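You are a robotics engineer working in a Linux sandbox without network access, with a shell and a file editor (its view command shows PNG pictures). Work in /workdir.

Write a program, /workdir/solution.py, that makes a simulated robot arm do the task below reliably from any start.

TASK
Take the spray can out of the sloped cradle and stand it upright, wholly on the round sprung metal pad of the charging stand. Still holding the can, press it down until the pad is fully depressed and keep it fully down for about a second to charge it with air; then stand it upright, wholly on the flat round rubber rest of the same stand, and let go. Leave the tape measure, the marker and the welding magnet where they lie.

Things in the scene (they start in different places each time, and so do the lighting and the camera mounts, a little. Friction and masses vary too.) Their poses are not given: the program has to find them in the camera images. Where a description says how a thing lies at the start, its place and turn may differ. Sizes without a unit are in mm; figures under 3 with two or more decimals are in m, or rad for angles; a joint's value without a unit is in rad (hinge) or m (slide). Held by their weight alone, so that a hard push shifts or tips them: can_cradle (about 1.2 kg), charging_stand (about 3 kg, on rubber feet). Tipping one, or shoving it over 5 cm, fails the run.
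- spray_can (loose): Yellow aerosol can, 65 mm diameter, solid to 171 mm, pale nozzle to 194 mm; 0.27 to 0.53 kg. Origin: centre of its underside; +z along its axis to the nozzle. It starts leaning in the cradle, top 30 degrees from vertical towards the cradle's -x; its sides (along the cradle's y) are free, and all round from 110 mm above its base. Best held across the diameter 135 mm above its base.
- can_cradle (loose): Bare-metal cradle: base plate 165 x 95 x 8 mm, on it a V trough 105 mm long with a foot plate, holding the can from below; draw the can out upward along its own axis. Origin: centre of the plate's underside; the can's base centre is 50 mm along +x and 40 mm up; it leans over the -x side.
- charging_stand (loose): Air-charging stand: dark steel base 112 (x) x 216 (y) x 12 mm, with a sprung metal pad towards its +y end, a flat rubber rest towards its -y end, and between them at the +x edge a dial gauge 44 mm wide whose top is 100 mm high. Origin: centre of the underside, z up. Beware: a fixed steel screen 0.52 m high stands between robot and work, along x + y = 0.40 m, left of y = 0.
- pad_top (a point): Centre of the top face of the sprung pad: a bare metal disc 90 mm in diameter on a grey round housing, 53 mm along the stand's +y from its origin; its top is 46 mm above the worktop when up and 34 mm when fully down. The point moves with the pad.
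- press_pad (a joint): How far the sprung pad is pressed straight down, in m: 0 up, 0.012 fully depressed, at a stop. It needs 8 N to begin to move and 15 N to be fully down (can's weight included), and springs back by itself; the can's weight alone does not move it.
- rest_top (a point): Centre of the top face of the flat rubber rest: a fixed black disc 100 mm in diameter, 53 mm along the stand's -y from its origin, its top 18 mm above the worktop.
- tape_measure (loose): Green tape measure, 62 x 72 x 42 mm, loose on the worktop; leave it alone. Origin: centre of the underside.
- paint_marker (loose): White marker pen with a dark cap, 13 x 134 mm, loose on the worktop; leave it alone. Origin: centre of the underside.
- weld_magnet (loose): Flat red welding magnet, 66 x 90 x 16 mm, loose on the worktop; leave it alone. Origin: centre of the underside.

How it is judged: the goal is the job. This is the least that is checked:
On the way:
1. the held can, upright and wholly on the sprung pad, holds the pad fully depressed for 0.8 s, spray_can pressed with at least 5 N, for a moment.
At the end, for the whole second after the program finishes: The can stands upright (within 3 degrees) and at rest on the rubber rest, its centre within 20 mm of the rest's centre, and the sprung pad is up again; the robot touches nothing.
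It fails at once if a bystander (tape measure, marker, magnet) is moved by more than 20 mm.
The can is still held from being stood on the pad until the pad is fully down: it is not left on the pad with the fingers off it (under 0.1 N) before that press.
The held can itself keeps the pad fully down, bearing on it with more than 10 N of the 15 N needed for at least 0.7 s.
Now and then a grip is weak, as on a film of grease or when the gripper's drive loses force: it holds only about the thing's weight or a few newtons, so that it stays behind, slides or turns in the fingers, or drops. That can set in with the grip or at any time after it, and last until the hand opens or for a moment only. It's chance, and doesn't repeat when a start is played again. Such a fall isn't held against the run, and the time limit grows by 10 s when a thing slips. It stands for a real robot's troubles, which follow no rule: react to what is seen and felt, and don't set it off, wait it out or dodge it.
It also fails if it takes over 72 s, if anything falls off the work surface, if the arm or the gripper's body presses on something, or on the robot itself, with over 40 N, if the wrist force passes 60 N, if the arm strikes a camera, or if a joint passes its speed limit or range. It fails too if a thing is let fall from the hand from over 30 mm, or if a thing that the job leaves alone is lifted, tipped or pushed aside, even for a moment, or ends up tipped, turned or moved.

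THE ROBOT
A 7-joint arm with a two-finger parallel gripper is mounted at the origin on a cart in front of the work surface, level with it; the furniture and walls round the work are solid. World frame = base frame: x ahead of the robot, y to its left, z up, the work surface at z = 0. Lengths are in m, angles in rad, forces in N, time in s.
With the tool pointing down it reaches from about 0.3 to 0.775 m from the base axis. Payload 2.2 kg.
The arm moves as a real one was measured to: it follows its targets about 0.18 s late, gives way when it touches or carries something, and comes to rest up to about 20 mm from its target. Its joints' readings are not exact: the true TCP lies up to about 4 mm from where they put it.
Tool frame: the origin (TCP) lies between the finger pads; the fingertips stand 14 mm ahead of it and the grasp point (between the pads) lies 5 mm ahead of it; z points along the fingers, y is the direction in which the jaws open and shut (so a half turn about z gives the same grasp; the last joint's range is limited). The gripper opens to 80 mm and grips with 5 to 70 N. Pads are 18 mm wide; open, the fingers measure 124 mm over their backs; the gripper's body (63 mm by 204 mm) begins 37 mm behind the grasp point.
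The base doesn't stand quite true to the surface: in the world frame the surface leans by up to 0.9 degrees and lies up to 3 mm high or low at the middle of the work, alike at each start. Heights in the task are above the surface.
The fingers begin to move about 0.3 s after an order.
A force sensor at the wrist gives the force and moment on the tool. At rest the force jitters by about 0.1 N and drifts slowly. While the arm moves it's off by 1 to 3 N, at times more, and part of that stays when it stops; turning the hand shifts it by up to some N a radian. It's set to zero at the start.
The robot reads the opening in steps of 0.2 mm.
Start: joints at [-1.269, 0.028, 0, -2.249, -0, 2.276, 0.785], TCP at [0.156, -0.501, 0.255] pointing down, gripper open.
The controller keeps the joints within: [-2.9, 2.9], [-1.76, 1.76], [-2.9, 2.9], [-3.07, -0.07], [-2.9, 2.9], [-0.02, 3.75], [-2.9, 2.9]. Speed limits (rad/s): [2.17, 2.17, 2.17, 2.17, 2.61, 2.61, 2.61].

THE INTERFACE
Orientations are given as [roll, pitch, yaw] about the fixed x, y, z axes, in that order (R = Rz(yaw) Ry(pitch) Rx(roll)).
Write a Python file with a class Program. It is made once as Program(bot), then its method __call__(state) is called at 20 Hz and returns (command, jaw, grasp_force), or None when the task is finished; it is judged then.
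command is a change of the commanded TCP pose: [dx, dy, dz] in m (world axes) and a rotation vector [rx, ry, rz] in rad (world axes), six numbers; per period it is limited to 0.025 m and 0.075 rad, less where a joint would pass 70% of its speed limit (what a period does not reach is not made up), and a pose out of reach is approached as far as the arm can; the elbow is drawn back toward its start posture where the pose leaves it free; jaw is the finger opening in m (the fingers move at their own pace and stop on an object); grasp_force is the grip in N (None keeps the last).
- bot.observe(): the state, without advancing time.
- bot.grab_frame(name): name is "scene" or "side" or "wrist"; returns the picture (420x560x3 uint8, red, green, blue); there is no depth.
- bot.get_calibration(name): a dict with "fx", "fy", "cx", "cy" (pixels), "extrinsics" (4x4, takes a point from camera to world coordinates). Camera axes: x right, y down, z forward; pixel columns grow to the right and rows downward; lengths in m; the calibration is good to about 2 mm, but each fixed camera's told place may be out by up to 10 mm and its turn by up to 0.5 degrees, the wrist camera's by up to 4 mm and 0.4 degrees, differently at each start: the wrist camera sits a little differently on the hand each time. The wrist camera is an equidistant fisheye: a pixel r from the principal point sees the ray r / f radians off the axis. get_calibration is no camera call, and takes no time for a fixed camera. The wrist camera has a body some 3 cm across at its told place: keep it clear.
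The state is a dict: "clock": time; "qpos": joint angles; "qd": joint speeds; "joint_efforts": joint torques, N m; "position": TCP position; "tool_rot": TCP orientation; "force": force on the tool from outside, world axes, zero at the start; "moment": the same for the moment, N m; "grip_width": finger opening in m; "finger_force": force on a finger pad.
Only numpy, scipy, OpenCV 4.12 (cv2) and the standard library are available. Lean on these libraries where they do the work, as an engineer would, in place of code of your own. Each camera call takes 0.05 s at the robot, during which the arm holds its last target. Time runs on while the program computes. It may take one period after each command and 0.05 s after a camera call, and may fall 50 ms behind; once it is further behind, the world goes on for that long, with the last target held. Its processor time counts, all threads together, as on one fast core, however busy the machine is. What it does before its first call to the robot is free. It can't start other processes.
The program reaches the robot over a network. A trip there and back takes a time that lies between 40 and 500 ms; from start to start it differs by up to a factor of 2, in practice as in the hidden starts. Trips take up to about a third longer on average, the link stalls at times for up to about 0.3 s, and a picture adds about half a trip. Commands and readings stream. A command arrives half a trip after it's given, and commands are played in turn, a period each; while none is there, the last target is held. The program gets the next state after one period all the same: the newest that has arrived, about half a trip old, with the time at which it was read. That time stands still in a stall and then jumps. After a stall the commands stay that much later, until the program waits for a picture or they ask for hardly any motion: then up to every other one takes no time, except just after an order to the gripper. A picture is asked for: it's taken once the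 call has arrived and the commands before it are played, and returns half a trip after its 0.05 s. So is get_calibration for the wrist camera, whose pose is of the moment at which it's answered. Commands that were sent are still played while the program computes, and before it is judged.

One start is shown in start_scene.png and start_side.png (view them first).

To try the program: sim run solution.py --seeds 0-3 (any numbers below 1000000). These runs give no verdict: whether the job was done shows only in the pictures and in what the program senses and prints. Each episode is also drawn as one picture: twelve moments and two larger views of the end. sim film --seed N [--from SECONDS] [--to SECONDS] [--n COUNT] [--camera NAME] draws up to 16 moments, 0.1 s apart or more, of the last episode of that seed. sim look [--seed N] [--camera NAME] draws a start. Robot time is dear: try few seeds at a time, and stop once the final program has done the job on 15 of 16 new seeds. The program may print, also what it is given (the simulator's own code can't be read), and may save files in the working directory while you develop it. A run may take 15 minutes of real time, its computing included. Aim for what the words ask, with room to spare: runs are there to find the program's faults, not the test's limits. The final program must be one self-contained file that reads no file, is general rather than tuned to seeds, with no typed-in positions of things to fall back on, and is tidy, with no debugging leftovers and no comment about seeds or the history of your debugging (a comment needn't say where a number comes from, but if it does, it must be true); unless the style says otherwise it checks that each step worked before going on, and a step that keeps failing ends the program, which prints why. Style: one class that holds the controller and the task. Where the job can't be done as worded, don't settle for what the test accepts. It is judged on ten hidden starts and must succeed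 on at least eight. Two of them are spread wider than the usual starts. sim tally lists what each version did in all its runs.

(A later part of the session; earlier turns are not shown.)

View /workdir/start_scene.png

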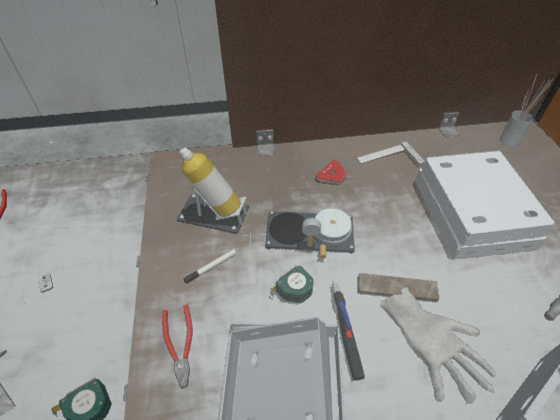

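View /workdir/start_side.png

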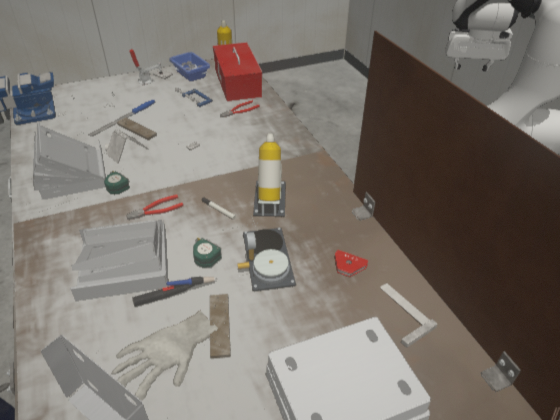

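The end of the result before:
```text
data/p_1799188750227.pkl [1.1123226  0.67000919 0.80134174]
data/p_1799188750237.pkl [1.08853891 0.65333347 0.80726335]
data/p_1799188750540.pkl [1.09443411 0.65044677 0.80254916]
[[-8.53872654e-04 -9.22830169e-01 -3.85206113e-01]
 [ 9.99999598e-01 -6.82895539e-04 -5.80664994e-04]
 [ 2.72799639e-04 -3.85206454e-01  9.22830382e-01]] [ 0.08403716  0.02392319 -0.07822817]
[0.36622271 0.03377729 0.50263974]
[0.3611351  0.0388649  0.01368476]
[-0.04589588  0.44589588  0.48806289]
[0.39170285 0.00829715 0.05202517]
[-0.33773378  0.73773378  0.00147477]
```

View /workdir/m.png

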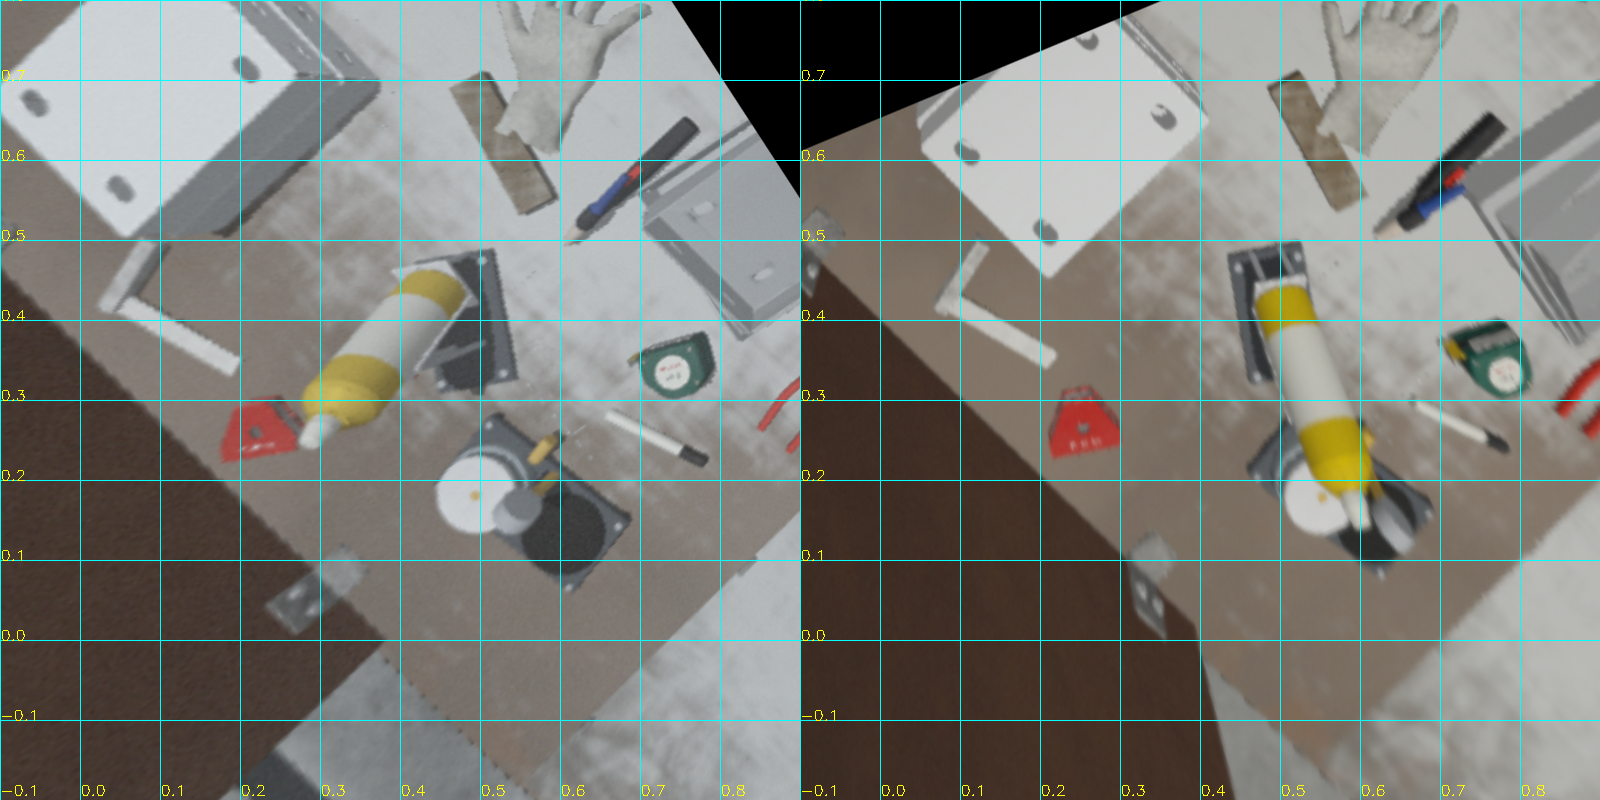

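```bash
cd /workdir; cat > kin.py <<'E'
import numpy as np
from scipy.spatial.transform import Rotation as Rot
DH=[(0,.333,0),(0,0,-1),(0,.316,1),(.0825,0,1),(-.0825,.384,-1),(0,0,1),(.088,0,1)]
Q0=np.array([-1.269,.028,0,-2.249,0,2.276,.785])
LO=np.array([-2.9,-1.76,-2.9,-3.07,-2.9,-.02,-2.9]);HI=np.array([2.9,1.76,2.9,-.07,2.9,3.75,2.9])
TOOL=np.eye(4);TOOL[:3,:3]=Rot.from_euler('z',-np.pi/4).as_matrix();TOOL[2,3]=.2054
def fk(q):
    T=np.eye(4);out=[]
    for (a,d,s),t in zip(DH,q):
        ca=1-abs(s);c,n=np.cos(t),np.sin(t)
        T=T@np.array([[c,-n,0,a],[n*ca,c*ca,-s,-s*d],[n*s,c*s,ca,ca*d],[0,0,0,1]]);out.append(T)
    out.append(T@TOOL);return np.array(out)
def jac(F):
    z=F[:7,:3,2];return np.vstack([np.cross(z,F[7,:3,3]-F[:7,:3,3]).T,z.T])
def ik(p,R,q,n=60,k=.3):
    q=q.copy()
    for i in range(n):
        F=fk(q);J=jac(F);e=np.r_[p-F[7,:3,3],Rot.from_matrix(R@F[7,:3,:3].T).as_rotvec()]
        Jp=J.T@np.linalg.inv(J@J.T+1e-6*np.eye(6));z=k*(Q0-q)
        dq=Jp@(e-J@z)+z;m=abs(dq).max();q=np.clip(q+dq*min(1,.3/m),LO,HI)
        if m<1e-3:break
    return q,np.linalg.norm(e)
SP=[(2,(0,0,-.1),.06),(2,(.04,.03,-.05),.06),(2,(.0825,.06,0),.056),(2,(.0825,.02,0),.056),
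(3,(0,0,.02),.056),(3,(0,0,.06),.056),(3,(-.04,.05,.03),.058),(3,(-.04,.05,0),.056),(3,(-.0825,.06,0),.056),(3,(-.0825,.11,0),.058),
(4,(0,0,-.25),.056),(4,(0,0.005,-.22),.055),(4,(0,.04,-.18),.045),(4,(0,.075,-.14),.035),(4,(0,.085,-.1),.035),(4,(0,.09,-.06),.038),(4,(0,.08,0),.05),(4,(0,.03,0),.055),
(5,(0,0,0),.055),(5,(.088,.03,0),.05),(5,(.088,-.01,0),.05),(6,(0,0,.08),.05),(7,(0,.07,-.065),.04),(7,(0,-.07,-.065),.04),(7,(.084,.024,-.078),.03)]
I=np.array([s[0] for s in SP]);C=np.array([s[1] for s in SP]);RR=np.array([s[2] for s in SP])
def clear(q,full=False):
    F=fk(q)[I];P=np.einsum('nij,nj->ni',F[:,:3,:3],C)+F[:,:3,3]
    n=(P[:,0]+P[:,1]-.4)/2**.5;a=(P[:,0]-.4-P[:,1])/2**.5
    D=np.c_[abs(n)-.003,a,P[:,2]-.52]
    d=np.linalg.norm(np.maximum(D,0),axis=1)-RR
    return (d.min(),d.argmin()) if full else d.min()
def tool(yaw,tilt):
    return Rot.from_euler('xyz',[np.pi,tilt,yaw]).as_matrix()
if __name__=='__main__':
    np.set_printoptions(precision=2,suppress=True,linewidth=200)
    print(fk(np.array([-1.26910215,2.7612412e-02,1.039e-04,-2.25260206,0,2.2765944,.7854]))[7,:3,3]*1000)
    for xy in[(.62,.12),(.53,.2),(.52,.33),(.47,.42),(.55,.45)]:
        print(xy,'yaw:',list(range(-180,180,30)))
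        for tilt in(-90,-60,-45,-30,-15,0,15,30,45,60,90):
            row=[]
            for yaw in range(-180,180,30):
                R=tool(np.radians(yaw),np.radians(tilt));az=np.arctan2(xy[1],xy[0])
                q,e=ik(np.r_[xy,.153]-.005*R[:,2],R,np.array([az,.4,0,-1.9,0,2.3,np.clip((.785+az-np.radians(yaw)+np.pi)%(2*np.pi)-np.pi,-2.8,2.8)]))
                row.append('%4d(%4.1f)'%(clear(q)*1000,q[2]) if e<2e-3 else '     -    ')
            print('%4d'%tilt,*row)
E
python3 kin.py
```

```text
[ 155.62 -499.88  253.35]
(0.62, 0.12) yaw: [-180, -150, -120, -90, -60, -30, 0, 30, 60, 90, 120, 150]
 -90      -          -          -          -          -          -          -          -       47( 0.7)  110( 1.2)   88( 1.0)      -    
 -60      -          -          -          -          -          -          -          -      -31( 1.2)   70( 1.2)   93( 1.0)      -    
 -45  -54( 0.5)  -49( 0.4)      -          -          -          -      -39( 0.1)  -30( 0.6)  -33( 1.1)   31( 1.1)   56( 0.9)   19( 0.8)
 -30  -19( 0.7)  -44( 0.7)      -          -      -28( 0.2)  -51( 0.3)  -56(-0.3)  -45( 0.6)  -27( 1.0)   -4( 1.0)   14( 0.9)   13( 0.8)
 -15  -22( 0.8)  -35( 0.8)      -      -21( 0.2)  -33( 0.2)  -44( 0.3)  -54( 0.4)  -39( 0.6)  -37( 0.7)  -36( 0.8)  -19( 0.8)  -14( 0.8)
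   0  -35( 0.9)  -30( 0.9)      -      -35( 0.2)  -36( 0.3)  -37( 0.4)  -42( 0.4)  -47( 0.5)  -52( 0.6)  -55( 0.7)  -53( 0.7)  -45( 0.8)
  15  -40( 0.8)  -34( 1.0)  -48( 0.2)  -49( 0.3)  -42( 0.4)  -47( 0.4)  -39( 0.4)  -37( 0.5)  -34( 0.5)  -41( 0.5)  -44( 0.6)  -47( 0.7)
  30  -34( 0.6)  -27( 0.9)  -49( 0.4)  -46( 0.5)  -32( 0.4)  -42( 0.4)  -44( 0.4)  -48( 0.4)  -42( 0.4)  -26( 0.5)  -40( 0.5)  -52( 0.5)
  45  -55(-0.9)  -35(-0.0)  -28( 0.7)  -10( 0.6)    4( 0.5)  -21( 0.4)  -57( 0.2)  -56( 0.2)  -55( 0.3)  -48( 0.4)  -31( 0.4)  -54( 0.5)
  60      -          -        0( 0.8)   31( 0.6)   38( 0.5)      -          -          -      -55( 0.1)  -48( 0.2)  -26( 0.4)  -55( 0.5)
  90      -          -       47( 0.8)  102( 0.7)   41( 0.6)      -          -          -          -      -51(-0.0)  -52( 0.2)  -39( 0.3)
(0.53, 0.2) yaw: [-180, -150, -120, -90, -60, -30, 0, 30, 60, 90, 120, 150]
 -90      -          -          -          -          -          -          -          -      -37( 0.6)      -       93( 1.1)   21( 1.0)
 -60  -54( 0.8)  -56( 0.6)  -54( 0.6)      -          -          -          -          -      -48( 1.0)  -32( 1.3)   33( 1.2)   28( 1.0)
 -45  -31( 0.9)  -56( 0.8)  -58( 0.7)      -          -          -          -      -43( 0.5)  -37( 1.0)  -35( 1.2)   -3( 1.1)    0( 1.0)
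 -30  -51( 0.9)  -39( 0.9)  -28( 0.8)      -          -      -49( 0.5)  -34( 0.5)  -44( 0.4)  -32( 1.0)  -35( 1.2)  -43( 1.1)  -34( 1.0)
 -15  -48( 1.0)  -51( 1.0)  -47( 1.0)      -      -31( 0.4)  -46( 0.4)  -48( 0.5)  -39( 0.6)  -44( 0.9)  -45( 1.0)  -36( 1.0)  -48( 1.0)
   0  -42( 1.0)  -40( 1.1)  -45( 1.1)  -35( 0.4)  -37( 0.4)  -40( 0.5)  -42( 0.6)  -44( 0.6)  -47( 0.7)  -49( 0.8)  -51( 0.9)  -47( 0.9)
  15  -36( 0.9)  -26( 1.1)  -29( 1.2)  -45( 0.5)  -42( 0.5)  -33( 0.5)  -27( 0.6)  -24( 0.6)  -23( 0.6)  -26( 0.7)  -42( 0.7)  -49( 0.8)
  30  -32( 0.7)  -32( 0.8)  -35( 1.2)  -45( 0.6)  -53( 0.6)  -41( 0.5)  -29( 0.5)  -23( 0.5)  -17( 0.5)  -13( 0.6)  -25( 0.6)  -51( 0.7)
  45  -37( 0.7)  -46(-0.1)  -44( 1.1)  -31( 0.7)  -54( 0.6)  -58( 0.5)  -46( 0.4)  -54( 0.4)  -51( 0.4)  -35( 0.5)  -17( 0.6)  -49( 0.6)
  60  -38( 0.7)      -          -      -40( 0.8)  -21( 0.6)  -29( 0.5)  -57( 0.4)  -56( 0.3)  -56( 0.3)  -37( 0.4)  -23( 0.5)  -43( 0.6)
  90      -          -          -       29( 0.8)   46( 0.7)  -18( 0.6)      -          -          -      -43( 0.1)  -41( 0.3)  -46( 0.4)
(0.52, 0.33) yaw: [-180, -150, -120, -90, -60, -30, 0, 30, 60, 90, 120, 150]
 -90      -          -          -          -          -          -          -          -          -          -       22( 1.2)  -51( 1.0)
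 -60      -          -          -          -          -          -          -          -      -55( 0.8)  -28( 1.2)  -10( 1.2)  -32( 1.0)
 -45  -45( 0.8)  -56( 0.6)  -52( 0.6)      -          -          -      -33( 0.8)  -25( 0.3)  -51( 0.8)  -38( 1.2)  -37( 1.1)  -41( 1.0)
 -30  -55( 0.9)  -42( 0.8)  -34( 0.8)      -          -       -5( 0.4)  -23( 0.5)  -32(-0.1)  -56( 0.8)  -48( 1.1)  -51( 1.1)  -42( 1.0)
 -15  -31( 0.9)  -41( 0.9)  -44( 0.9)      -       -5( 0.3)   -5( 0.4)  -15( 0.4)  -26( 0.5)  -36( 0.7)  -42( 0.9)  -49( 0.9)  -37( 0.9)
   0  -33( 0.9)  -38( 1.0)  -42( 1.0)      -       -3( 0.4)   -5( 0.5)   -8( 0.5)  -11( 0.6)  -14( 0.7)  -18( 0.7)  -23( 0.8)  -28( 0.9)
  15  -30( 0.8)  -46( 0.9)  -56( 1.1)  -14( 0.4)  -12( 0.5)  -11( 0.5)  -28( 0.5)  -38( 0.5)  -37( 0.6)  -29( 0.6)  -15( 0.7)  -17( 0.7)
  30  -28( 0.7)  -47( 0.7)  -55( 1.0)  -29( 0.6)  -26( 0.6)  -32( 0.5)  -56( 0.5)  -43( 0.5)  -38( 0.5)  -41( 0.5)  -30( 0.6)  -11( 0.6)
  45  -26( 0.6)  -34(-0.6)  -48( 0.3)  -44( 0.8)  -43( 0.7)  -51( 0.6)  -56( 0.5)  -54( 0.3)  -50( 0.3)  -51( 0.4)  -39( 0.5)  -13( 0.6)
  60  -29( 0.6)      -          -      -56( 0.9)  -49( 0.7)  -56( 0.6)      -          -          -      -40( 0.3)  -37( 0.4)  -31( 0.5)
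  90  -51( 0.4)      -          -      -35( 0.9)  -16( 0.8)  -58( 0.6)      -          -          -      -42(-0.2)  -48( 0.2)  -41( 0.3)
(0.47, 0.42) yaw: [-180, -150, -120, -90, -60, -30, 0, 30, 60, 90, 120, 150]
 -90      -          -          -          -          -          -          -          -          -      -55( 1.0)  -23( 1.3)  -58( 1.0)
 -60  -45( 0.7)      -          -          -          -          -          -          -          -      -54( 1.2)  -40( 1.2)  -56( 1.0)
 -45  -56( 0.8)  -36( 0.6)  -35( 0.5)      -          -          -      -17( 0.7)  -44( 0.3)  -38( 0.6)  -56( 1.1)  -48( 1.2)  -53( 1.0)
 -30  -37( 0.9)  -54( 0.8)  -56( 0.8)      -          -      -17( 0.4)   -6( 0.5)  -16( 0.4)  -30( 0.6)  -42( 1.0)  -51( 1.1)  -48( 1.0)
 -15  -58( 0.9)  -45( 0.9)  -39( 0.9)      -          -      -13( 0.4)   -7( 0.5)   -8( 0.5)  -16( 0.7)  -20( 0.8)  -30( 0.9)  -46( 0.9)
   0  -44( 0.9)  -45( 0.9)  -44( 1.0)      -      -15( 0.4)  -17( 0.5)  -20( 0.5)  -24( 0.6)  -28( 0.6)  -32( 0.7)  -37( 0.8)  -41( 0.8)
  15  -24( 0.8)  -21( 0.9)  -34( 1.0)      -      -15( 0.5)  -30( 0.5)  -42( 0.5)  -40( 0.6)  -37( 0.6)  -39( 0.6)  -37( 0.7)  -31( 0.7)
  30  -14( 0.7)  -24( 0.7)  -42( 0.9)  -14( 0.6)  -22( 0.6)  -52( 0.6)  -37( 0.5)  -56( 0.5)  -56( 0.5)  -46( 0.5)  -32( 0.6)  -28( 0.6)
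  45  -14( 0.6)  -49(-0.9)  -40( 0.0)  -27( 0.8)  -28( 0.7)  -54( 0.6)  -55( 0.5)  -38( 0.3)  -35( 0.3)  -50( 0.4)  -47( 0.5)  -33( 0.6)
  60  -23( 0.6)      -          -      -36( 0.9)  -48( 0.8)  -46( 0.6)  -44( 0.5)      -          -      -32( 0.1)  -55( 0.4)  -33( 0.5)
  90  -42( 0.4)      -          -      -55( 1.0)  -50( 0.8)  -54( 0.7)      -          -          -          -      -52( 0.1)  -56( 0.3)
(0.55, 0.45) yaw: [-180, -150, -120, -90, -60, -30, 0, 30, 60, 90, 120, 150]
 -90      -          -          -          -      -45(-0.5)      -          -          -          -          -      -37( 1.2)      -    
 -60      -          -          -          -          -          -          -          -      -58( 0.7)  -43( 1.2)  -44( 1.1)  -56( 0.8)
 -45      -          -          -          -          -      -41( 0.3)  -45( 0.5)  -31(-0.2)  -56( 0.6)  -54( 1.0)  -55( 1.0)  -56( 0.8)
 -30  -38( 0.6)      -          -          -          -      -32( 0.2)  -37( 0.3)  -40( 0.1)  -56( 0.6)  -51( 0.9)  -58( 0.9)  -53( 0.8)
 -15  -56( 0.7)  -56( 0.7)  -54( 0.7)      -      -49( 0.2)  -30( 0.3)  -36( 0.3)  -45( 0.4)  -53( 0.6)  -53( 0.7)  -44( 0.8)  -42( 0.8)
   0  -34( 0.7)  -34( 0.8)  -33( 0.8)      -      -38( 0.3)  -36( 0.3)  -36( 0.4)  -35( 0.5)  -34( 0.5)  -34( 0.6)  -34( 0.6)  -34( 0.7)
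  15  -42( 0.7)  -54( 0.8)  -58( 0.9)      -      -33( 0.4)  -51( 0.4)  -56( 0.4)  -56( 0.4)  -54( 0.4)  -56( 0.5)  -47( 0.5)  -31( 0.6)
  30  -47( 0.6)  -57( 0.7)  -44( 0.9)  -50( 0.4)  -42( 0.5)  -55( 0.5)  -38( 0.3)      -          -      -29( 0.3)  -56( 0.4)  -33( 0.5)
  45  -44( 0.5)  -44(-0.7)  -54( 0.7)  -57( 0.7)  -48( 0.6)  -56( 0.5)      -          -          -          -      -46( 0.3)  -42( 0.4)
  60  -40( 0.5)      -          -      -49( 0.9)  -54( 0.7)  -56( 0.6)      -          -          -          -      -38( 0.1)  -55( 0.3)
  90  -48( 0.3)      -          -      -52( 1.0)  -58( 0.8)      -          -          -          -          -      -42(-0.3)  -54( 0.1)
```

```bash
cd /workdir; cat > scr.py <<'E'
import cv2,numpy as np,pickle,glob
rows=[]
for f in sorted(glob.glob('data/p_*.pkl')):
    d=pickle.load(open(f,'rb'));o=[]
    for n in('scene','side'):
        im,c=d[n];T=np.array(c['extrinsics']);im=im[...,::-1].copy()
        P=(np.array([[-.2,.6,0],[.4,0,0],[.4,0,.52],[-.2,.6,.52]])-T[:3,3])@T[:3,:3]
        uv=P[:,:2]/P[:,2:]*c['fx']+[c['cx'],c['cy']]
        cv2.polylines(im,[np.round(uv).astype(np.int32)],False,(0,255,0));o.append(im)
    rows.append(np.vstack(o))
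cv2.imwrite('m.png',np.hstack(rows))
E
python3 scr.py
cat > probe2.py <<'E'
import numpy as np, pickle, time
from scipy.spatial.transform import Rotation as Rot
def tool(yaw,tilt): return Rot.from_euler('xyz',[180,tilt,yaw],degrees=True)
class Program:
    def __init__(s, bot):
        s.bot=bot; s.g=s.run(); s.log=[]; s.pics=[]
    def __call__(s, st):
        s.st=st
        c=next(s.g,None)
        s.log.append((st,s.p.copy(),s.R.as_matrix()))
        if c is None:
            pickle.dump((s.log,s.pics),open('/workdir/data/q_%d.pkl'%(time.time()*1000),'wb')); return None
        return c,.08,20
    def move(s,p,R,T):
        p0,R0=s.p,s.R;rv=(R*R0.inv()).as_rotvec();n=int(T*20)
        for i in range(1,n+1):
            u=i/n;u=u*u*(3-2*u);pn=p0+(np.array(p)-p0)*u;Rn=Rot.from_rotvec(rv*u)*R0
            c=np.r_[pn-s.p,(Rn*s.R.inv()).as_rotvec()];s.p,s.R=pn,Rn;yield c
    def wait(s,T):
        for i in range(int(T*20)): yield np.zeros(6)
    def snap(s):
        s.pics.append({n:(s.bot.grab_frame(n),s.bot.get_calibration(n)) for n in('scene','side','wrist')}|{'st':s.bot.observe()})
        print(s.st['clock'],s.st['qpos'].round(2),((s.st['position']-s.p)*1000).round(1),s.st['force'].round(1))
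    def run(s):
        s.p=s.st['position'].copy();s.R=Rot.from_euler('xyz',s.st['tool_rot']);s.snap()
        for p,R,T in [((.52,-.3,.42),tool(-30,0),2),((.56,.1,.42),tool(0,0),2),((.5,.3,.38),tool(20,0),1.5),((.52,.25,.40),tool(100,-20),2.5),((.6,.05,.38),tool(110,-60),2.5)]:
            yield from s.move(p,R,T);yield from s.wait(1.5);s.snap()
E
python3 -c "
from kin import *
q=Q0
for p,y,t in [((.52,-.3,.42),-30,0),((.54,-.1,.42),-15,0),((.56,.1,.42),0,0),((.5,.3,.38),20,0),((.52,.25,.4),100,-20),((.56,.15,.39),105,-40),((.6,.05,.38),110,-60)]:
  R=tool(*np.radians([y,t]))
  q,e=ik(np.array(p),R,q,k=0);q2,e=ik(np.array(p),R,q);print(q.round(2),clear(q),q2.round(2),clear(q2))
"
```

View /workdir/m.png

```text
[-0.89  0.13  0.4  -1.69 -0.05  1.81  0.82] 0.15248781240940423 [-0.86  0.13  0.36 -1.69 -0.05  1.81  0.82] 0.15222791054703905
[-0.76 -0.05  0.56 -1.89  0.03  1.85  0.84] 0.07548953408864788 [-0.74 -0.05  0.55 -1.89  0.03  1.85  0.84] 0.0754568162348745
[-0.58  0.03  0.77 -1.82 -0.02  1.84  0.98] 0.09586929402565508 [-0.53  0.03  0.72 -1.82 -0.02  1.84  0.97] 0.09591572115645894
[-0.4   0.14  0.99 -1.85 -0.12  1.92  1.06] 0.08584906418295662 [-0.28  0.11  0.86 -1.85 -0.09  1.92  1.04] 0.0863184180071617
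[-0.57  0.02  0.93 -1.92  0.36  1.97 -0.74] 0.09904161541815532 [-0.47  0.02  0.83 -1.92  0.36  1.97 -0.74] 0.09901254650109856
[-0.7   0.18  0.81 -1.83  0.58  1.8  -1.12] 0.06210841112350291 [-0.8   0.2   0.92 -1.84  0.55  1.81 -1.1 ] 0.06139900893701269
[-0.76  0.53  0.74 -1.53  0.6   1.48 -1.24] 0.09426250873991093 [-1.02  0.73  1.13 -1.55  0.36  1.58 -1.09] 0.11409800052404176
```

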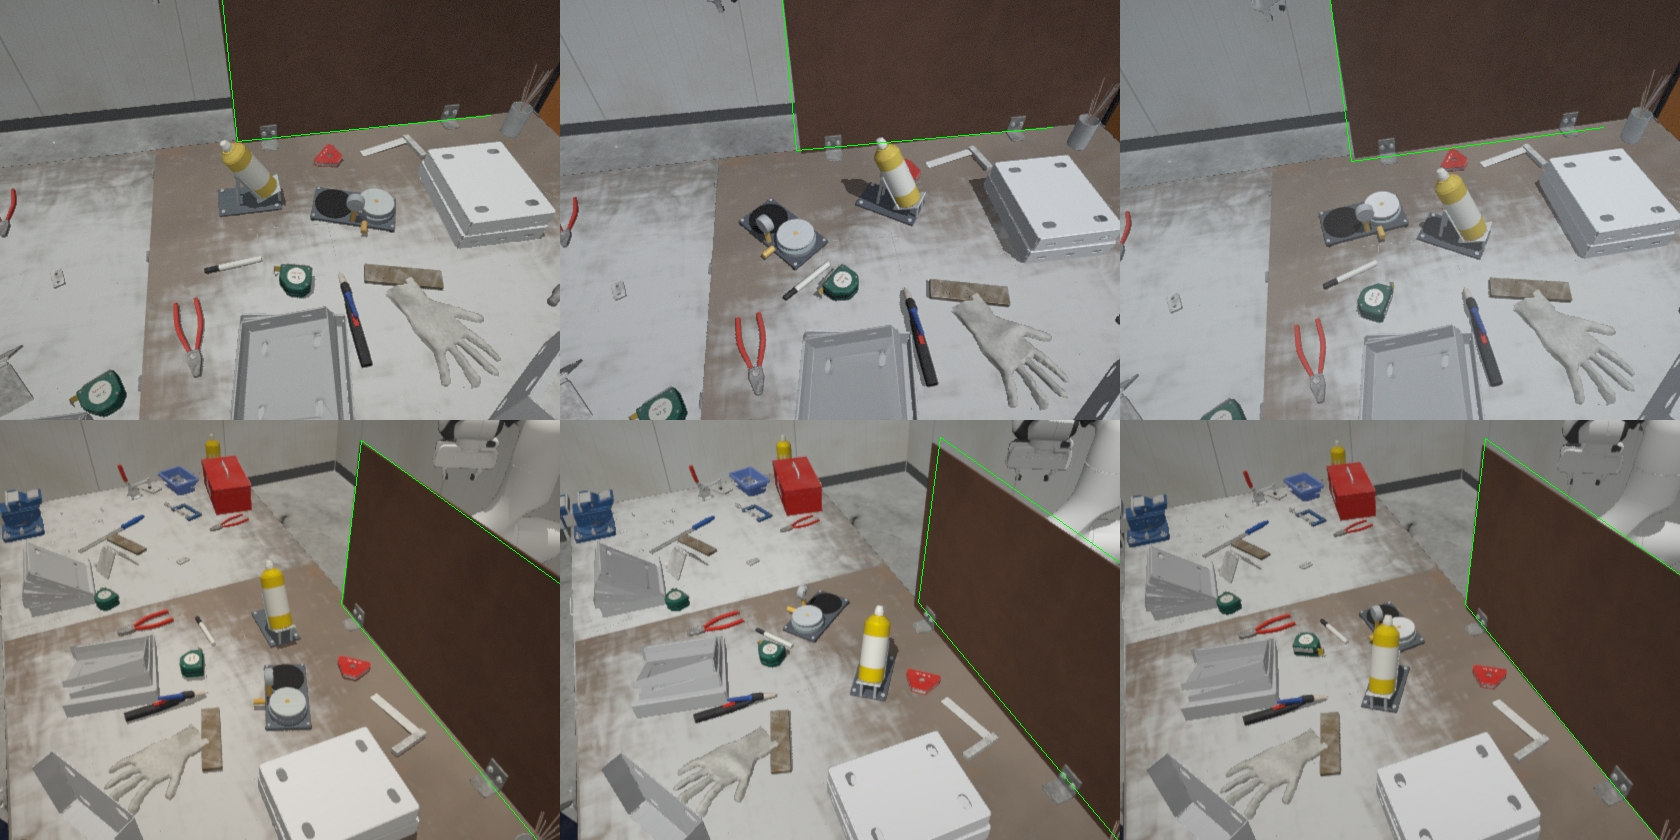

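```bash
cd /workdir; sim run probe2.py --seeds 0-1; ls data pics | grep -v look
```

```text
seed 0: ran (22.07 s)
  peaks (forces smoothed over 0.04 s; joint_speed as a share of its limit): {'wrist_N': 1.06, 'joint_speed': 0.41}
  printed:
    0.0 [-1.27  0.03  0.   -2.25 -0.    2.28  0.79] [0. 0. 0.] [0. 0. 0.]
    3.925 [-0.69  0.1   0.18 -1.73 -0.02  1.85  0.8 ] [-1.9  1.2 -5.3] [-4.5 -0.6 -0.4]
    7.875 [-0.04  0.    0.22 -1.85 -0.    1.85  0.95] [-6.4 -2.8 -4.5] [-6.6 -2.7 -0.3]
    11.3333 [ 0.37  0.06  0.17 -1.87 -0.    1.93  0.97] [-4.8 -3.6 -4.3] [-7.3 -5.  -0. ]
    15.8417 [ 0.36  0.02 -0.   -1.93  0.36  2.   -0.73] [ 1.8  0.7 -9.8] [ -3.2 -10.8  -2.2]
    20.275 [-0.32  0.43  0.15 -1.53  0.83  1.36 -1.38] [-5.2  1.9 -2.6] [-2.9 -8.3 -4.5]
seed 1: ran (22.65 s)
  peaks (forces smoothed over 0.04 s; joint_speed as a share of its limit): {'wrist_N': 0.96, 'joint_speed': 0.41}
  printed:
    0.0 [-1.27  0.03  0.   -2.25  0.    2.28  0.79] [0. 0. 0.] [0. 0. 0.]
    4.0167 [-0.69  0.1   0.18 -1.73 -0.02  1.85  0.8 ] [-1.9  1.2 -5.3] [ 1.4  3.1 -0.1]
    8.075 [-0.04  0.    0.22 -1.85 -0.    1.85  0.95] [-6.4 -2.8 -4.5] [1.4 4.6 0.2]
    11.625 [ 0.37  0.07  0.17 -1.87 -0.    1.93  0.97] [-4.8 -3.6 -4.4] [ 1.   5.8 -0.1]
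    16.1833 [ 0.36  0.02 -0.   -1.93  0.36  2.   -0.73] [ 1.8  0.7 -9.8] [-4.2  5.6  1.1]
    20.75 [-0.32  0.43  0.15 -1.53  0.83  1.36 -1.38] [-5.2  1.9 -2.6] [-3.4  1.5  1.7]
seed 0 drawn, picture: /workdir/pics/film_5_0.png
seed 1 drawn, picture: /workdir/pics/film_5_1.png
2 run
data:
p_1799188750227.pkl
p_1799188750237.pkl
p_1799188750540.pkl
q_1799216022070.pkl
q_1799216022310.pkl

pics:
film_5_0.png
film_5_1.png
```

```bash
cd /workdir; cat > an.py <<'E'
import cv2,pickle,glob
from kin import *
np.set_printoptions(precision=3,suppress=True,linewidth=200)
D=[pickle.load(open(f,'rb')) for f in sorted(glob.glob('data/q_*.pkl'))]
log,pics=D[0]
for st,p,R in log[::5]:
    print('%.2f'%st['clock'],st['qpos'],((st['position']-p)*1000).round(1),np.degrees((Rot.from_euler('xyz',st['tool_rot'])*Rot.from_matrix(R).inv()).as_rotvec()).round(1),st['force'].round(1),st['moment'].round(2))
cv2.imwrite('m.png',np.vstack([np.hstack([d[1][i]['wrist'][0] for i in (2,3,4)]) for d in D]+[np.hstack([pics[5][n][0] for n in('wrist','side','scene')])])[...,::-1])
E
python3 an.py
```

View /workdir/m.png

```text
0.00 [-1.269  0.028  0.    -2.253 -0.     2.277  0.785] [-0.7 -0.4 -0.3] [ 0.   0.  -0.1] [0. 0. 0.] [-0. -0. -0.]
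0.68 [-1.269  0.028  0.    -2.253  0.     2.277  0.785] [-22.  -12.1 -10.1] [ 0.   0.  -2.6] [-0.5 -0.1  0.1] [-0.01  0.03 -0.01]
0.93 [-1.251  0.026  0.012 -2.253  0.     2.277  0.785] [-52.4 -32.2 -30. ] [-0.1 -0.  -6.2] [-1.  -0.5 -1.2] [-0.02  0.07  0.01]
1.18 [-1.202 -0.005  0.053 -2.253 -0.     2.251  0.785] [-71.1 -45.6 -43.9] [-0.3 -0.1 -8.2] [-1.1 -0.8 -0.4] [-0.03  0.06 -0.01]
1.43 [-1.129 -0.055  0.11  -2.235 -0.     2.187  0.786] [-80.8 -47.7 -46.8] [-0.6  0.  -8.7] [-1.6 -0.3 -1.5] [0.02 0.09 0.  ]
1.68 [-1.043 -0.072  0.17  -2.168  0.002  2.108  0.793] [-80.9 -45.1 -44.9] [-1.  -0.  -8.5] [-2.4 -0.7 -0.6] [0.   0.06 0.01]
1.93 [-0.957 -0.065  0.222 -2.069  0.002  2.024  0.796] [-74.  -34.  -35.3] [-1.3 -0.4 -7.3] [-2.   0.5 -0.1] [0.04 0.12 0.02]
2.17 [-0.878 -0.015  0.258 -1.938  0.002  1.947  0.797] [-54.1 -19.1 -23.9] [-0.8 -1.  -5. ] [-4.5  0.   0. ] [0.03 0.15 0.03]
2.42 [-0.814  0.054  0.272 -1.812 -0.007  1.885  0.797] [-22.2  -2.7 -11.5] [-0.2 -1.2 -1.6] [-3.8 -0.2 -0.4] [0.02 0.15 0.02]
2.67 [-0.781  0.097  0.271 -1.743 -0.016  1.854  0.797] [-3.1  4.4 -5.2] [ 0.  -1.2  0.3] [-3.9 -0.3 -0.3] [-0.    0.14  0.04]
2.92 [-0.766  0.104  0.253 -1.733 -0.016  1.85   0.797] [-1.9  2.2 -5.3] [ 0.1 -1.1  0.2] [-4.1 -0.9 -0.4] [-0.05  0.19  0.02]
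3.17 [-0.746  0.104  0.232 -1.731 -0.016  1.849  0.797] [-2.   1.7 -5.1] [-0.  -1.1  0.1] [-4.3 -0.7 -0.4] [-0.03  0.19  0.03]
3.42 [-0.726  0.104  0.213 -1.731 -0.016  1.849  0.797] [-1.9  1.7 -5.2] [-0.1 -1.   0.1] [-4.3 -0.7 -0.2] [-0.03  0.19  0.04]
3.67 [-0.71   0.104  0.195 -1.731 -0.016  1.849  0.797] [-1.9  1.4 -5.2] [-0.2 -0.9  0.1] [-4.4 -0.6 -0.4] [-0.02  0.19  0.04]
3.92 [-0.694  0.104  0.179 -1.73  -0.016  1.849  0.797] [-2.   0.5 -5.3] [-0.3 -0.9 -0. ] [-4.5 -0.6 -0.4] [-0.03  0.19  0.02]
4.63 [-0.676  0.104  0.161 -1.73  -0.016  1.849  0.797] [ -4.1 -22.8  -5.4] [-0.4 -0.8 -1.8] [-4.6 -0.9 -0.3] [-0.06  0.22  0.03]
4.88 [-0.648  0.104  0.16  -1.73  -0.016  1.846  0.797] [ -1.8 -58.1  -5.7] [-0.2 -0.7 -3.9] [-4.5 -2.   0.1] [-0.09  0.2   0.04]
5.13 [-0.586  0.082  0.17  -1.758 -0.016  1.845  0.797] [  2.9 -82.7  -6. ] [-0.2 -0.3 -4.9] [-5.9 -2.1 -1.5] [-0.1   0.17  0.04]
5.38 [-0.512  0.028  0.206 -1.818 -0.012  1.845  0.817] [  2.3 -89.4  -3.9] [-0.3  0.1 -5.3] [-5.5 -1.1 -0.1] [-0.05  0.18  0.04]
5.63 [-0.426 -0.013  0.25  -1.863 -0.004  1.845  0.848] [  0.  -84.9  -2.8] [-0.3  0.4 -5.1] [-6.7 -1.2 -0. ] [-0.06  0.21  0.05]
5.88 [-0.336 -0.023  0.293 -1.875 -0.002  1.845  0.885] [ -1.6 -71.8  -3.1] [-0.5  0.4 -4.3] [-5.9 -3.1  0.9] [-0.06  0.2   0.06]
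6.13 [-0.252 -0.023  0.324 -1.875 -0.002  1.846  0.918] [ -6.3 -49.   -3.1] [-0.6  0.4 -2.7] [-7.  -2.6 -0.1] [-0.04  0.22  0.05]
6.38 [-0.185 -0.017  0.334 -1.87  -0.002  1.85   0.94 ] [ -9.9 -17.2  -3.5] [-0.5  0.2 -0.3] [-6.7 -2.8  0.1] [-0.04  0.25  0.07]
6.63 [-0.152 -0.003  0.33  -1.856 -0.002  1.85   0.947] [-8.1 -1.  -4.3] [-0.2  0.2  1. ] [-6.8 -2.6 -0.1] [-0.06  0.23  0.06]
6.88 [-0.13   0.001  0.305 -1.852 -0.002  1.85   0.947] [-6.5 -2.8 -4.7] [-0.1  0.2  0.8] [-6.7 -2.9 -0.1] [-0.11  0.23  0.06]
7.13 [-0.105  0.001  0.279 -1.851 -0.002  1.85   0.947] [-6.4 -2.9 -4.5] [-0.1  0.2  0.8] [-7.  -2.7  0. ] [-0.1   0.24  0.07]
7.38 [-0.081  0.001  0.256 -1.851 -0.002  1.85   0.947] [-6.4 -2.7 -4.5] [-0.1  0.2  0.8] [-6.7 -2.9 -0.1] [-0.1   0.23  0.05]
7.63 [-0.06   0.001  0.234 -1.851 -0.002  1.85   0.947] [-6.4 -2.8 -4.5] [-0.1  0.2  0.8] [-6.6 -2.8 -0.1] [-0.1   0.23  0.06]
7.88 [-0.041  0.001  0.216 -1.851 -0.002  1.85   0.947] [-6.2 -3.4 -4.4] [-0.1  0.2  0.7] [-6.6 -2.7 -0.3] [-0.1   0.22  0.07]
8.58 [-0.02   0.001  0.195 -1.851 -0.002  1.85   0.947] [ -0.2 -23.2  -0.4] [-0.1  0.2 -1.3] [-6.5 -3.1 -0.3] [-0.15  0.22  0.06]
8.83 [ 0.01   0.004  0.193 -1.851 -0.002  1.85   0.947] [  9.2 -47.9   6.3] [-0.1  0.3 -3.7] [-6.7 -3.7 -0.6] [-0.18  0.22  0.06]
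9.08 [ 0.075  0.01   0.198 -1.856 -0.002  1.861  0.948] [ 16.3 -58.5  11.2] [-0.1  0.3 -4.7] [-7.5 -4.6  0.7] [-0.16  0.21  0.08]
9.33 [ 0.142  0.019  0.222 -1.871 -0.002  1.884  0.956] [ 15.7 -55.6  10.8] [ 0.   0.3 -4.5] [-6.3 -4.2 -0.5] [-0.14  0.22  0.06]
9.58 [ 0.209  0.037  0.245 -1.875 -0.002  1.905  0.964] [  9.9 -40.9   7.7] [ 0.2  0.5 -3.2] [-6.9 -3.9  0.1] [-0.09  0.26  0.09]
9.83 [ 0.254  0.053  0.253 -1.875 -0.002  1.92   0.968] [  2.5 -22.4   2.3] [ 0.4  0.6 -1.4] [-6.9 -4.6  0.3] [-0.17  0.22  0.09]
10.08 [ 0.289  0.064  0.253 -1.875 -0.002  1.93   0.968] [-5.2 -3.8 -3.1] [0.5 0.7 0.6] [-7.2 -4.1 -0.1] [-0.13  0.25  0.07]
10.33 [ 0.302  0.065  0.242 -1.875 -0.003  1.931  0.968] [-5.6 -2.6 -3.8] [0.5 0.7 0.7] [-6.7 -5.1 -0. ] [-0.18  0.22  0.09]
10.58 [ 0.32   0.065  0.221 -1.875 -0.003  1.931  0.968] [-4.9 -3.6 -3.9] [0.4 0.7 0.6] [-7.  -4.9  0.1] [-0.19  0.23  0.09]
10.82 [ 0.338  0.065  0.204 -1.875 -0.003  1.932  0.968] [-5.  -3.4 -4.1] [0.3 0.6 0.6] [-7.1 -5.   0.1] [-0.17  0.23  0.08]
11.08 [ 0.355  0.065  0.186 -1.875 -0.003  1.932  0.968] [-4.9 -3.6 -4.2] [0.3 0.6 0.6] [-7.1 -5.  -0.1] [-0.18  0.22  0.08]
11.33 [ 0.37   0.065  0.171 -1.875 -0.003  1.932  0.968] [-4.8 -3.6 -4.3] [0.2 0.6 0.5] [-7.3 -5.  -0. ] [-0.18  0.23  0.09]
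12.09 [ 0.389  0.065  0.152 -1.875 -0.003  1.933  0.968] [-5.3 -1.8 -5.1] [-0.6  1.  -2.6] [-7.  -4.9 -0. ] [-0.19  0.24  0.07]
12.34 [ 0.397  0.065  0.142 -1.875 -0.003  1.943  0.946] [-4.9  3.  -6. ] [-1.9  1.4 -8. ] [-7.5 -4.5  0.1] [-0.17  0.27  0.07]
12.59 [ 0.399  0.065  0.129 -1.875  0.002  1.965  0.828] [-0.4  6.  -6.4] [ -3.4   1.4 -11.4] [-7.4 -5.2 -0.2] [-0.24  0.28  0.08]
12.84 [ 0.399  0.061  0.109 -1.885  0.038  1.998  0.639] [ 3.1  9.7 -8.5] [ -3.9   2.  -13.5] [-7.5 -6.5 -0.2] [-0.33  0.27  0.11]
13.09 [ 0.399  0.043  0.085 -1.908  0.093  2.029  0.403] [ 2.8 11.3 -8.7] [ -4.1   2.3 -14.5] [-6.5 -7.2 -0.6] [-0.44  0.28  0.13]
13.33 [ 0.397  0.026  0.06  -1.926  0.156  2.044  0.151] [ 1.7 11.7 -8.2] [ -4.2   2.5 -14.8] [-6.6 -8.5 -0.7] [-0.57  0.27  0.15]
13.59 [ 0.387  0.018  0.038 -1.933  0.225  2.045 -0.121] [ 2.3 10.1 -8. ] [ -3.7   2.2 -13.2] [-5.3 -9.7 -1.6] [-0.7   0.21  0.16]
13.84 [ 0.378  0.018  0.02  -1.934  0.283  2.044 -0.359] [ 4.5  8.8 -8.2] [ -2.9   1.2 -11.2] [ -5.2 -10.4  -1.2] [-0.78  0.15  0.17]
14.09 [ 0.369  0.018  0.006 -1.934  0.326  2.024 -0.551] [ 3.4  5.7 -9.8] [-2.2  0.7 -7.9] [ -4.6 -10.3  -1.3] [-0.85  0.1   0.17]
14.34 [ 0.362  0.018 -0.001 -1.934  0.351  2.005 -0.677] [  2.1   2.  -10.7] [-1.3  0.1 -3.5] [ -3.4 -10.8  -1.9] [-0.91  0.04  0.17]
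14.59 [ 0.359  0.018 -0.003 -1.931  0.358  1.996 -0.722] [ 1.8  0.7 -9.9] [-0.9 -0.2 -1.4] [ -3.2 -10.8  -2.1] [-0.91  0.02  0.17]
14.84 [ 0.359  0.018 -0.003 -1.931  0.358  1.995 -0.726] [ 1.8  0.7 -9.8] [-0.9 -0.3 -1.1] [ -3.2 -10.9  -2.2] [-0.91  0.02  0.17]
15.09 [ 0.359  0.018 -0.003 -1.931  0.358  1.995 -0.726] [ 1.8  0.7 -9.8] [-0.9 -0.3 -1.1] [ -3.2 -10.8  -2.1] [-0.91  0.02  0.16]
15.34 [ 0.359  0.018 -0.003 -1.931  0.358  1.995 -0.726] [ 1.8  0.7 -9.8] [-0.9 -0.3 -1.1] [ -3.2 -10.9  -2.2] [-0.91  0.02  0.16]
15.59 [ 0.359  0.018 -0.003 -1.931  0.358  1.995 -0.726] [ 1.8  0.7 -9.8] [-0.9 -0.3 -1.1] [ -3.3 -10.9  -2. ] [-0.91  0.03  0.18]
15.84 [ 0.359  0.018 -0.003 -1.931  0.358  1.995 -0.726] [ 1.7  1.  -9.8] [-0.9 -0.3 -1.1] [ -3.2 -10.8  -2.2] [-0.91  0.01  0.17]
16.52 [ 0.359  0.018 -0.003 -1.931  0.36   1.995 -0.727] [-1.4  8.7 -9. ] [-2.4 -0.7 -1.5] [ -3.2 -10.6  -2.1] [-0.9   0.02  0.17]
16.77 [ 0.349  0.018 -0.006 -1.931  0.379  1.988 -0.751] [-7.  21.7 -6.9] [-4.6 -1.3 -2. ] [ -3.6 -10.2  -2.1] [-0.91  0.02  0.17]
17.02 [ 0.323  0.018 -0.024 -1.931  0.434  1.963 -0.823] [-12.3  29.5  -3.4] [-6.4 -1.7 -2.5] [ -3.4 -10.2  -1.4] [-0.96  0.    0.19]
17.27 [ 0.281  0.023 -0.05  -1.93   0.512  1.918 -0.928] [-18.2  33.2  -1.3] [-7.6 -1.9 -2.9] [ -2.8 -10.7  -2.4] [-1.08 -0.06  0.19]
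17.52 [ 0.224  0.054 -0.076 -1.907  0.598  1.847 -1.045] [-21.5  35.7  -1.6] [-8.3 -1.9 -3. ] [-3.2 -9.2 -4.1] [-1.18 -0.11  0.22]
17.77 [ 0.153  0.106 -0.095 -1.859  0.679  1.75  -1.157] [-22.3  35.7  -1.8] [-8.4 -1.6 -3. ] [-3.5 -9.5 -3.7] [-1.28 -0.19  0.23]
18.02 [ 0.071  0.174 -0.099 -1.793  0.747  1.639 -1.249] [-21.6  33.   -2.1] [-7.8 -1.3 -2.9] [-3.6 -9.6 -4. ] [-1.37 -0.27  0.23]
18.27 [-0.007  0.251 -0.098 -1.715  0.8    1.529 -1.318] [-19.1  26.2  -2.9] [-6.7 -0.8 -2.6] [-2.9 -9.6 -4. ] [-1.44 -0.33  0.24]
18.52 [-0.086  0.325 -0.074 -1.637  0.835  1.438 -1.359] [-14.7  17.2  -4.5] [-5.  -0.3 -2.2] [-3.3 -9.2 -4.1] [-1.48 -0.37  0.25]
18.77 [-0.154  0.384 -0.036 -1.573  0.851  1.377 -1.376] [-8.5  5.7 -6.6] [-2.8  0.4 -1.6] [-2.9 -8.7 -4.1] [-1.51 -0.43  0.24]
19.02 [-0.201  0.415  0.005 -1.539  0.853  1.357 -1.378] [-3.8 -0.3 -7.7] [-1.3  0.7 -1.2] [-3.1 -9.1 -4.6] [-1.54 -0.44  0.26]
19.27 [-0.229  0.419  0.041 -1.534  0.853  1.357 -1.378] [-2.9  1.6 -5.7] [-0.5  0.5 -1. ] [-3.3 -8.3 -4.6] [-1.51 -0.43  0.26]
19.52 [-0.256  0.42   0.072 -1.534  0.853  1.357 -1.378] [-3.1  2.4 -3.6] [ 0.2  0.4 -0.8] [-3.  -8.6 -4.6] [-1.52 -0.45  0.24]
19.77 [-0.281  0.422  0.101 -1.534  0.848  1.357 -1.378] [-3.6  2.3 -3.1] [ 0.7  0.3 -0.6] [-3.  -8.2 -4.4] [-1.53 -0.44  0.24]
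20.02 [-0.303  0.424  0.128 -1.534  0.84   1.357 -1.378] [-4.5  2.2 -2.8] [ 0.9  0.3 -0.3] [-3.  -8.2 -4.4] [-1.52 -0.45  0.24]
20.27 [-0.323  0.425  0.152 -1.534  0.832  1.358 -1.378] [-5.2  1.9 -2.6] [ 1.   0.3 -0.1] [-2.9 -8.3 -4.5] [-1.54 -0.46  0.25]
```

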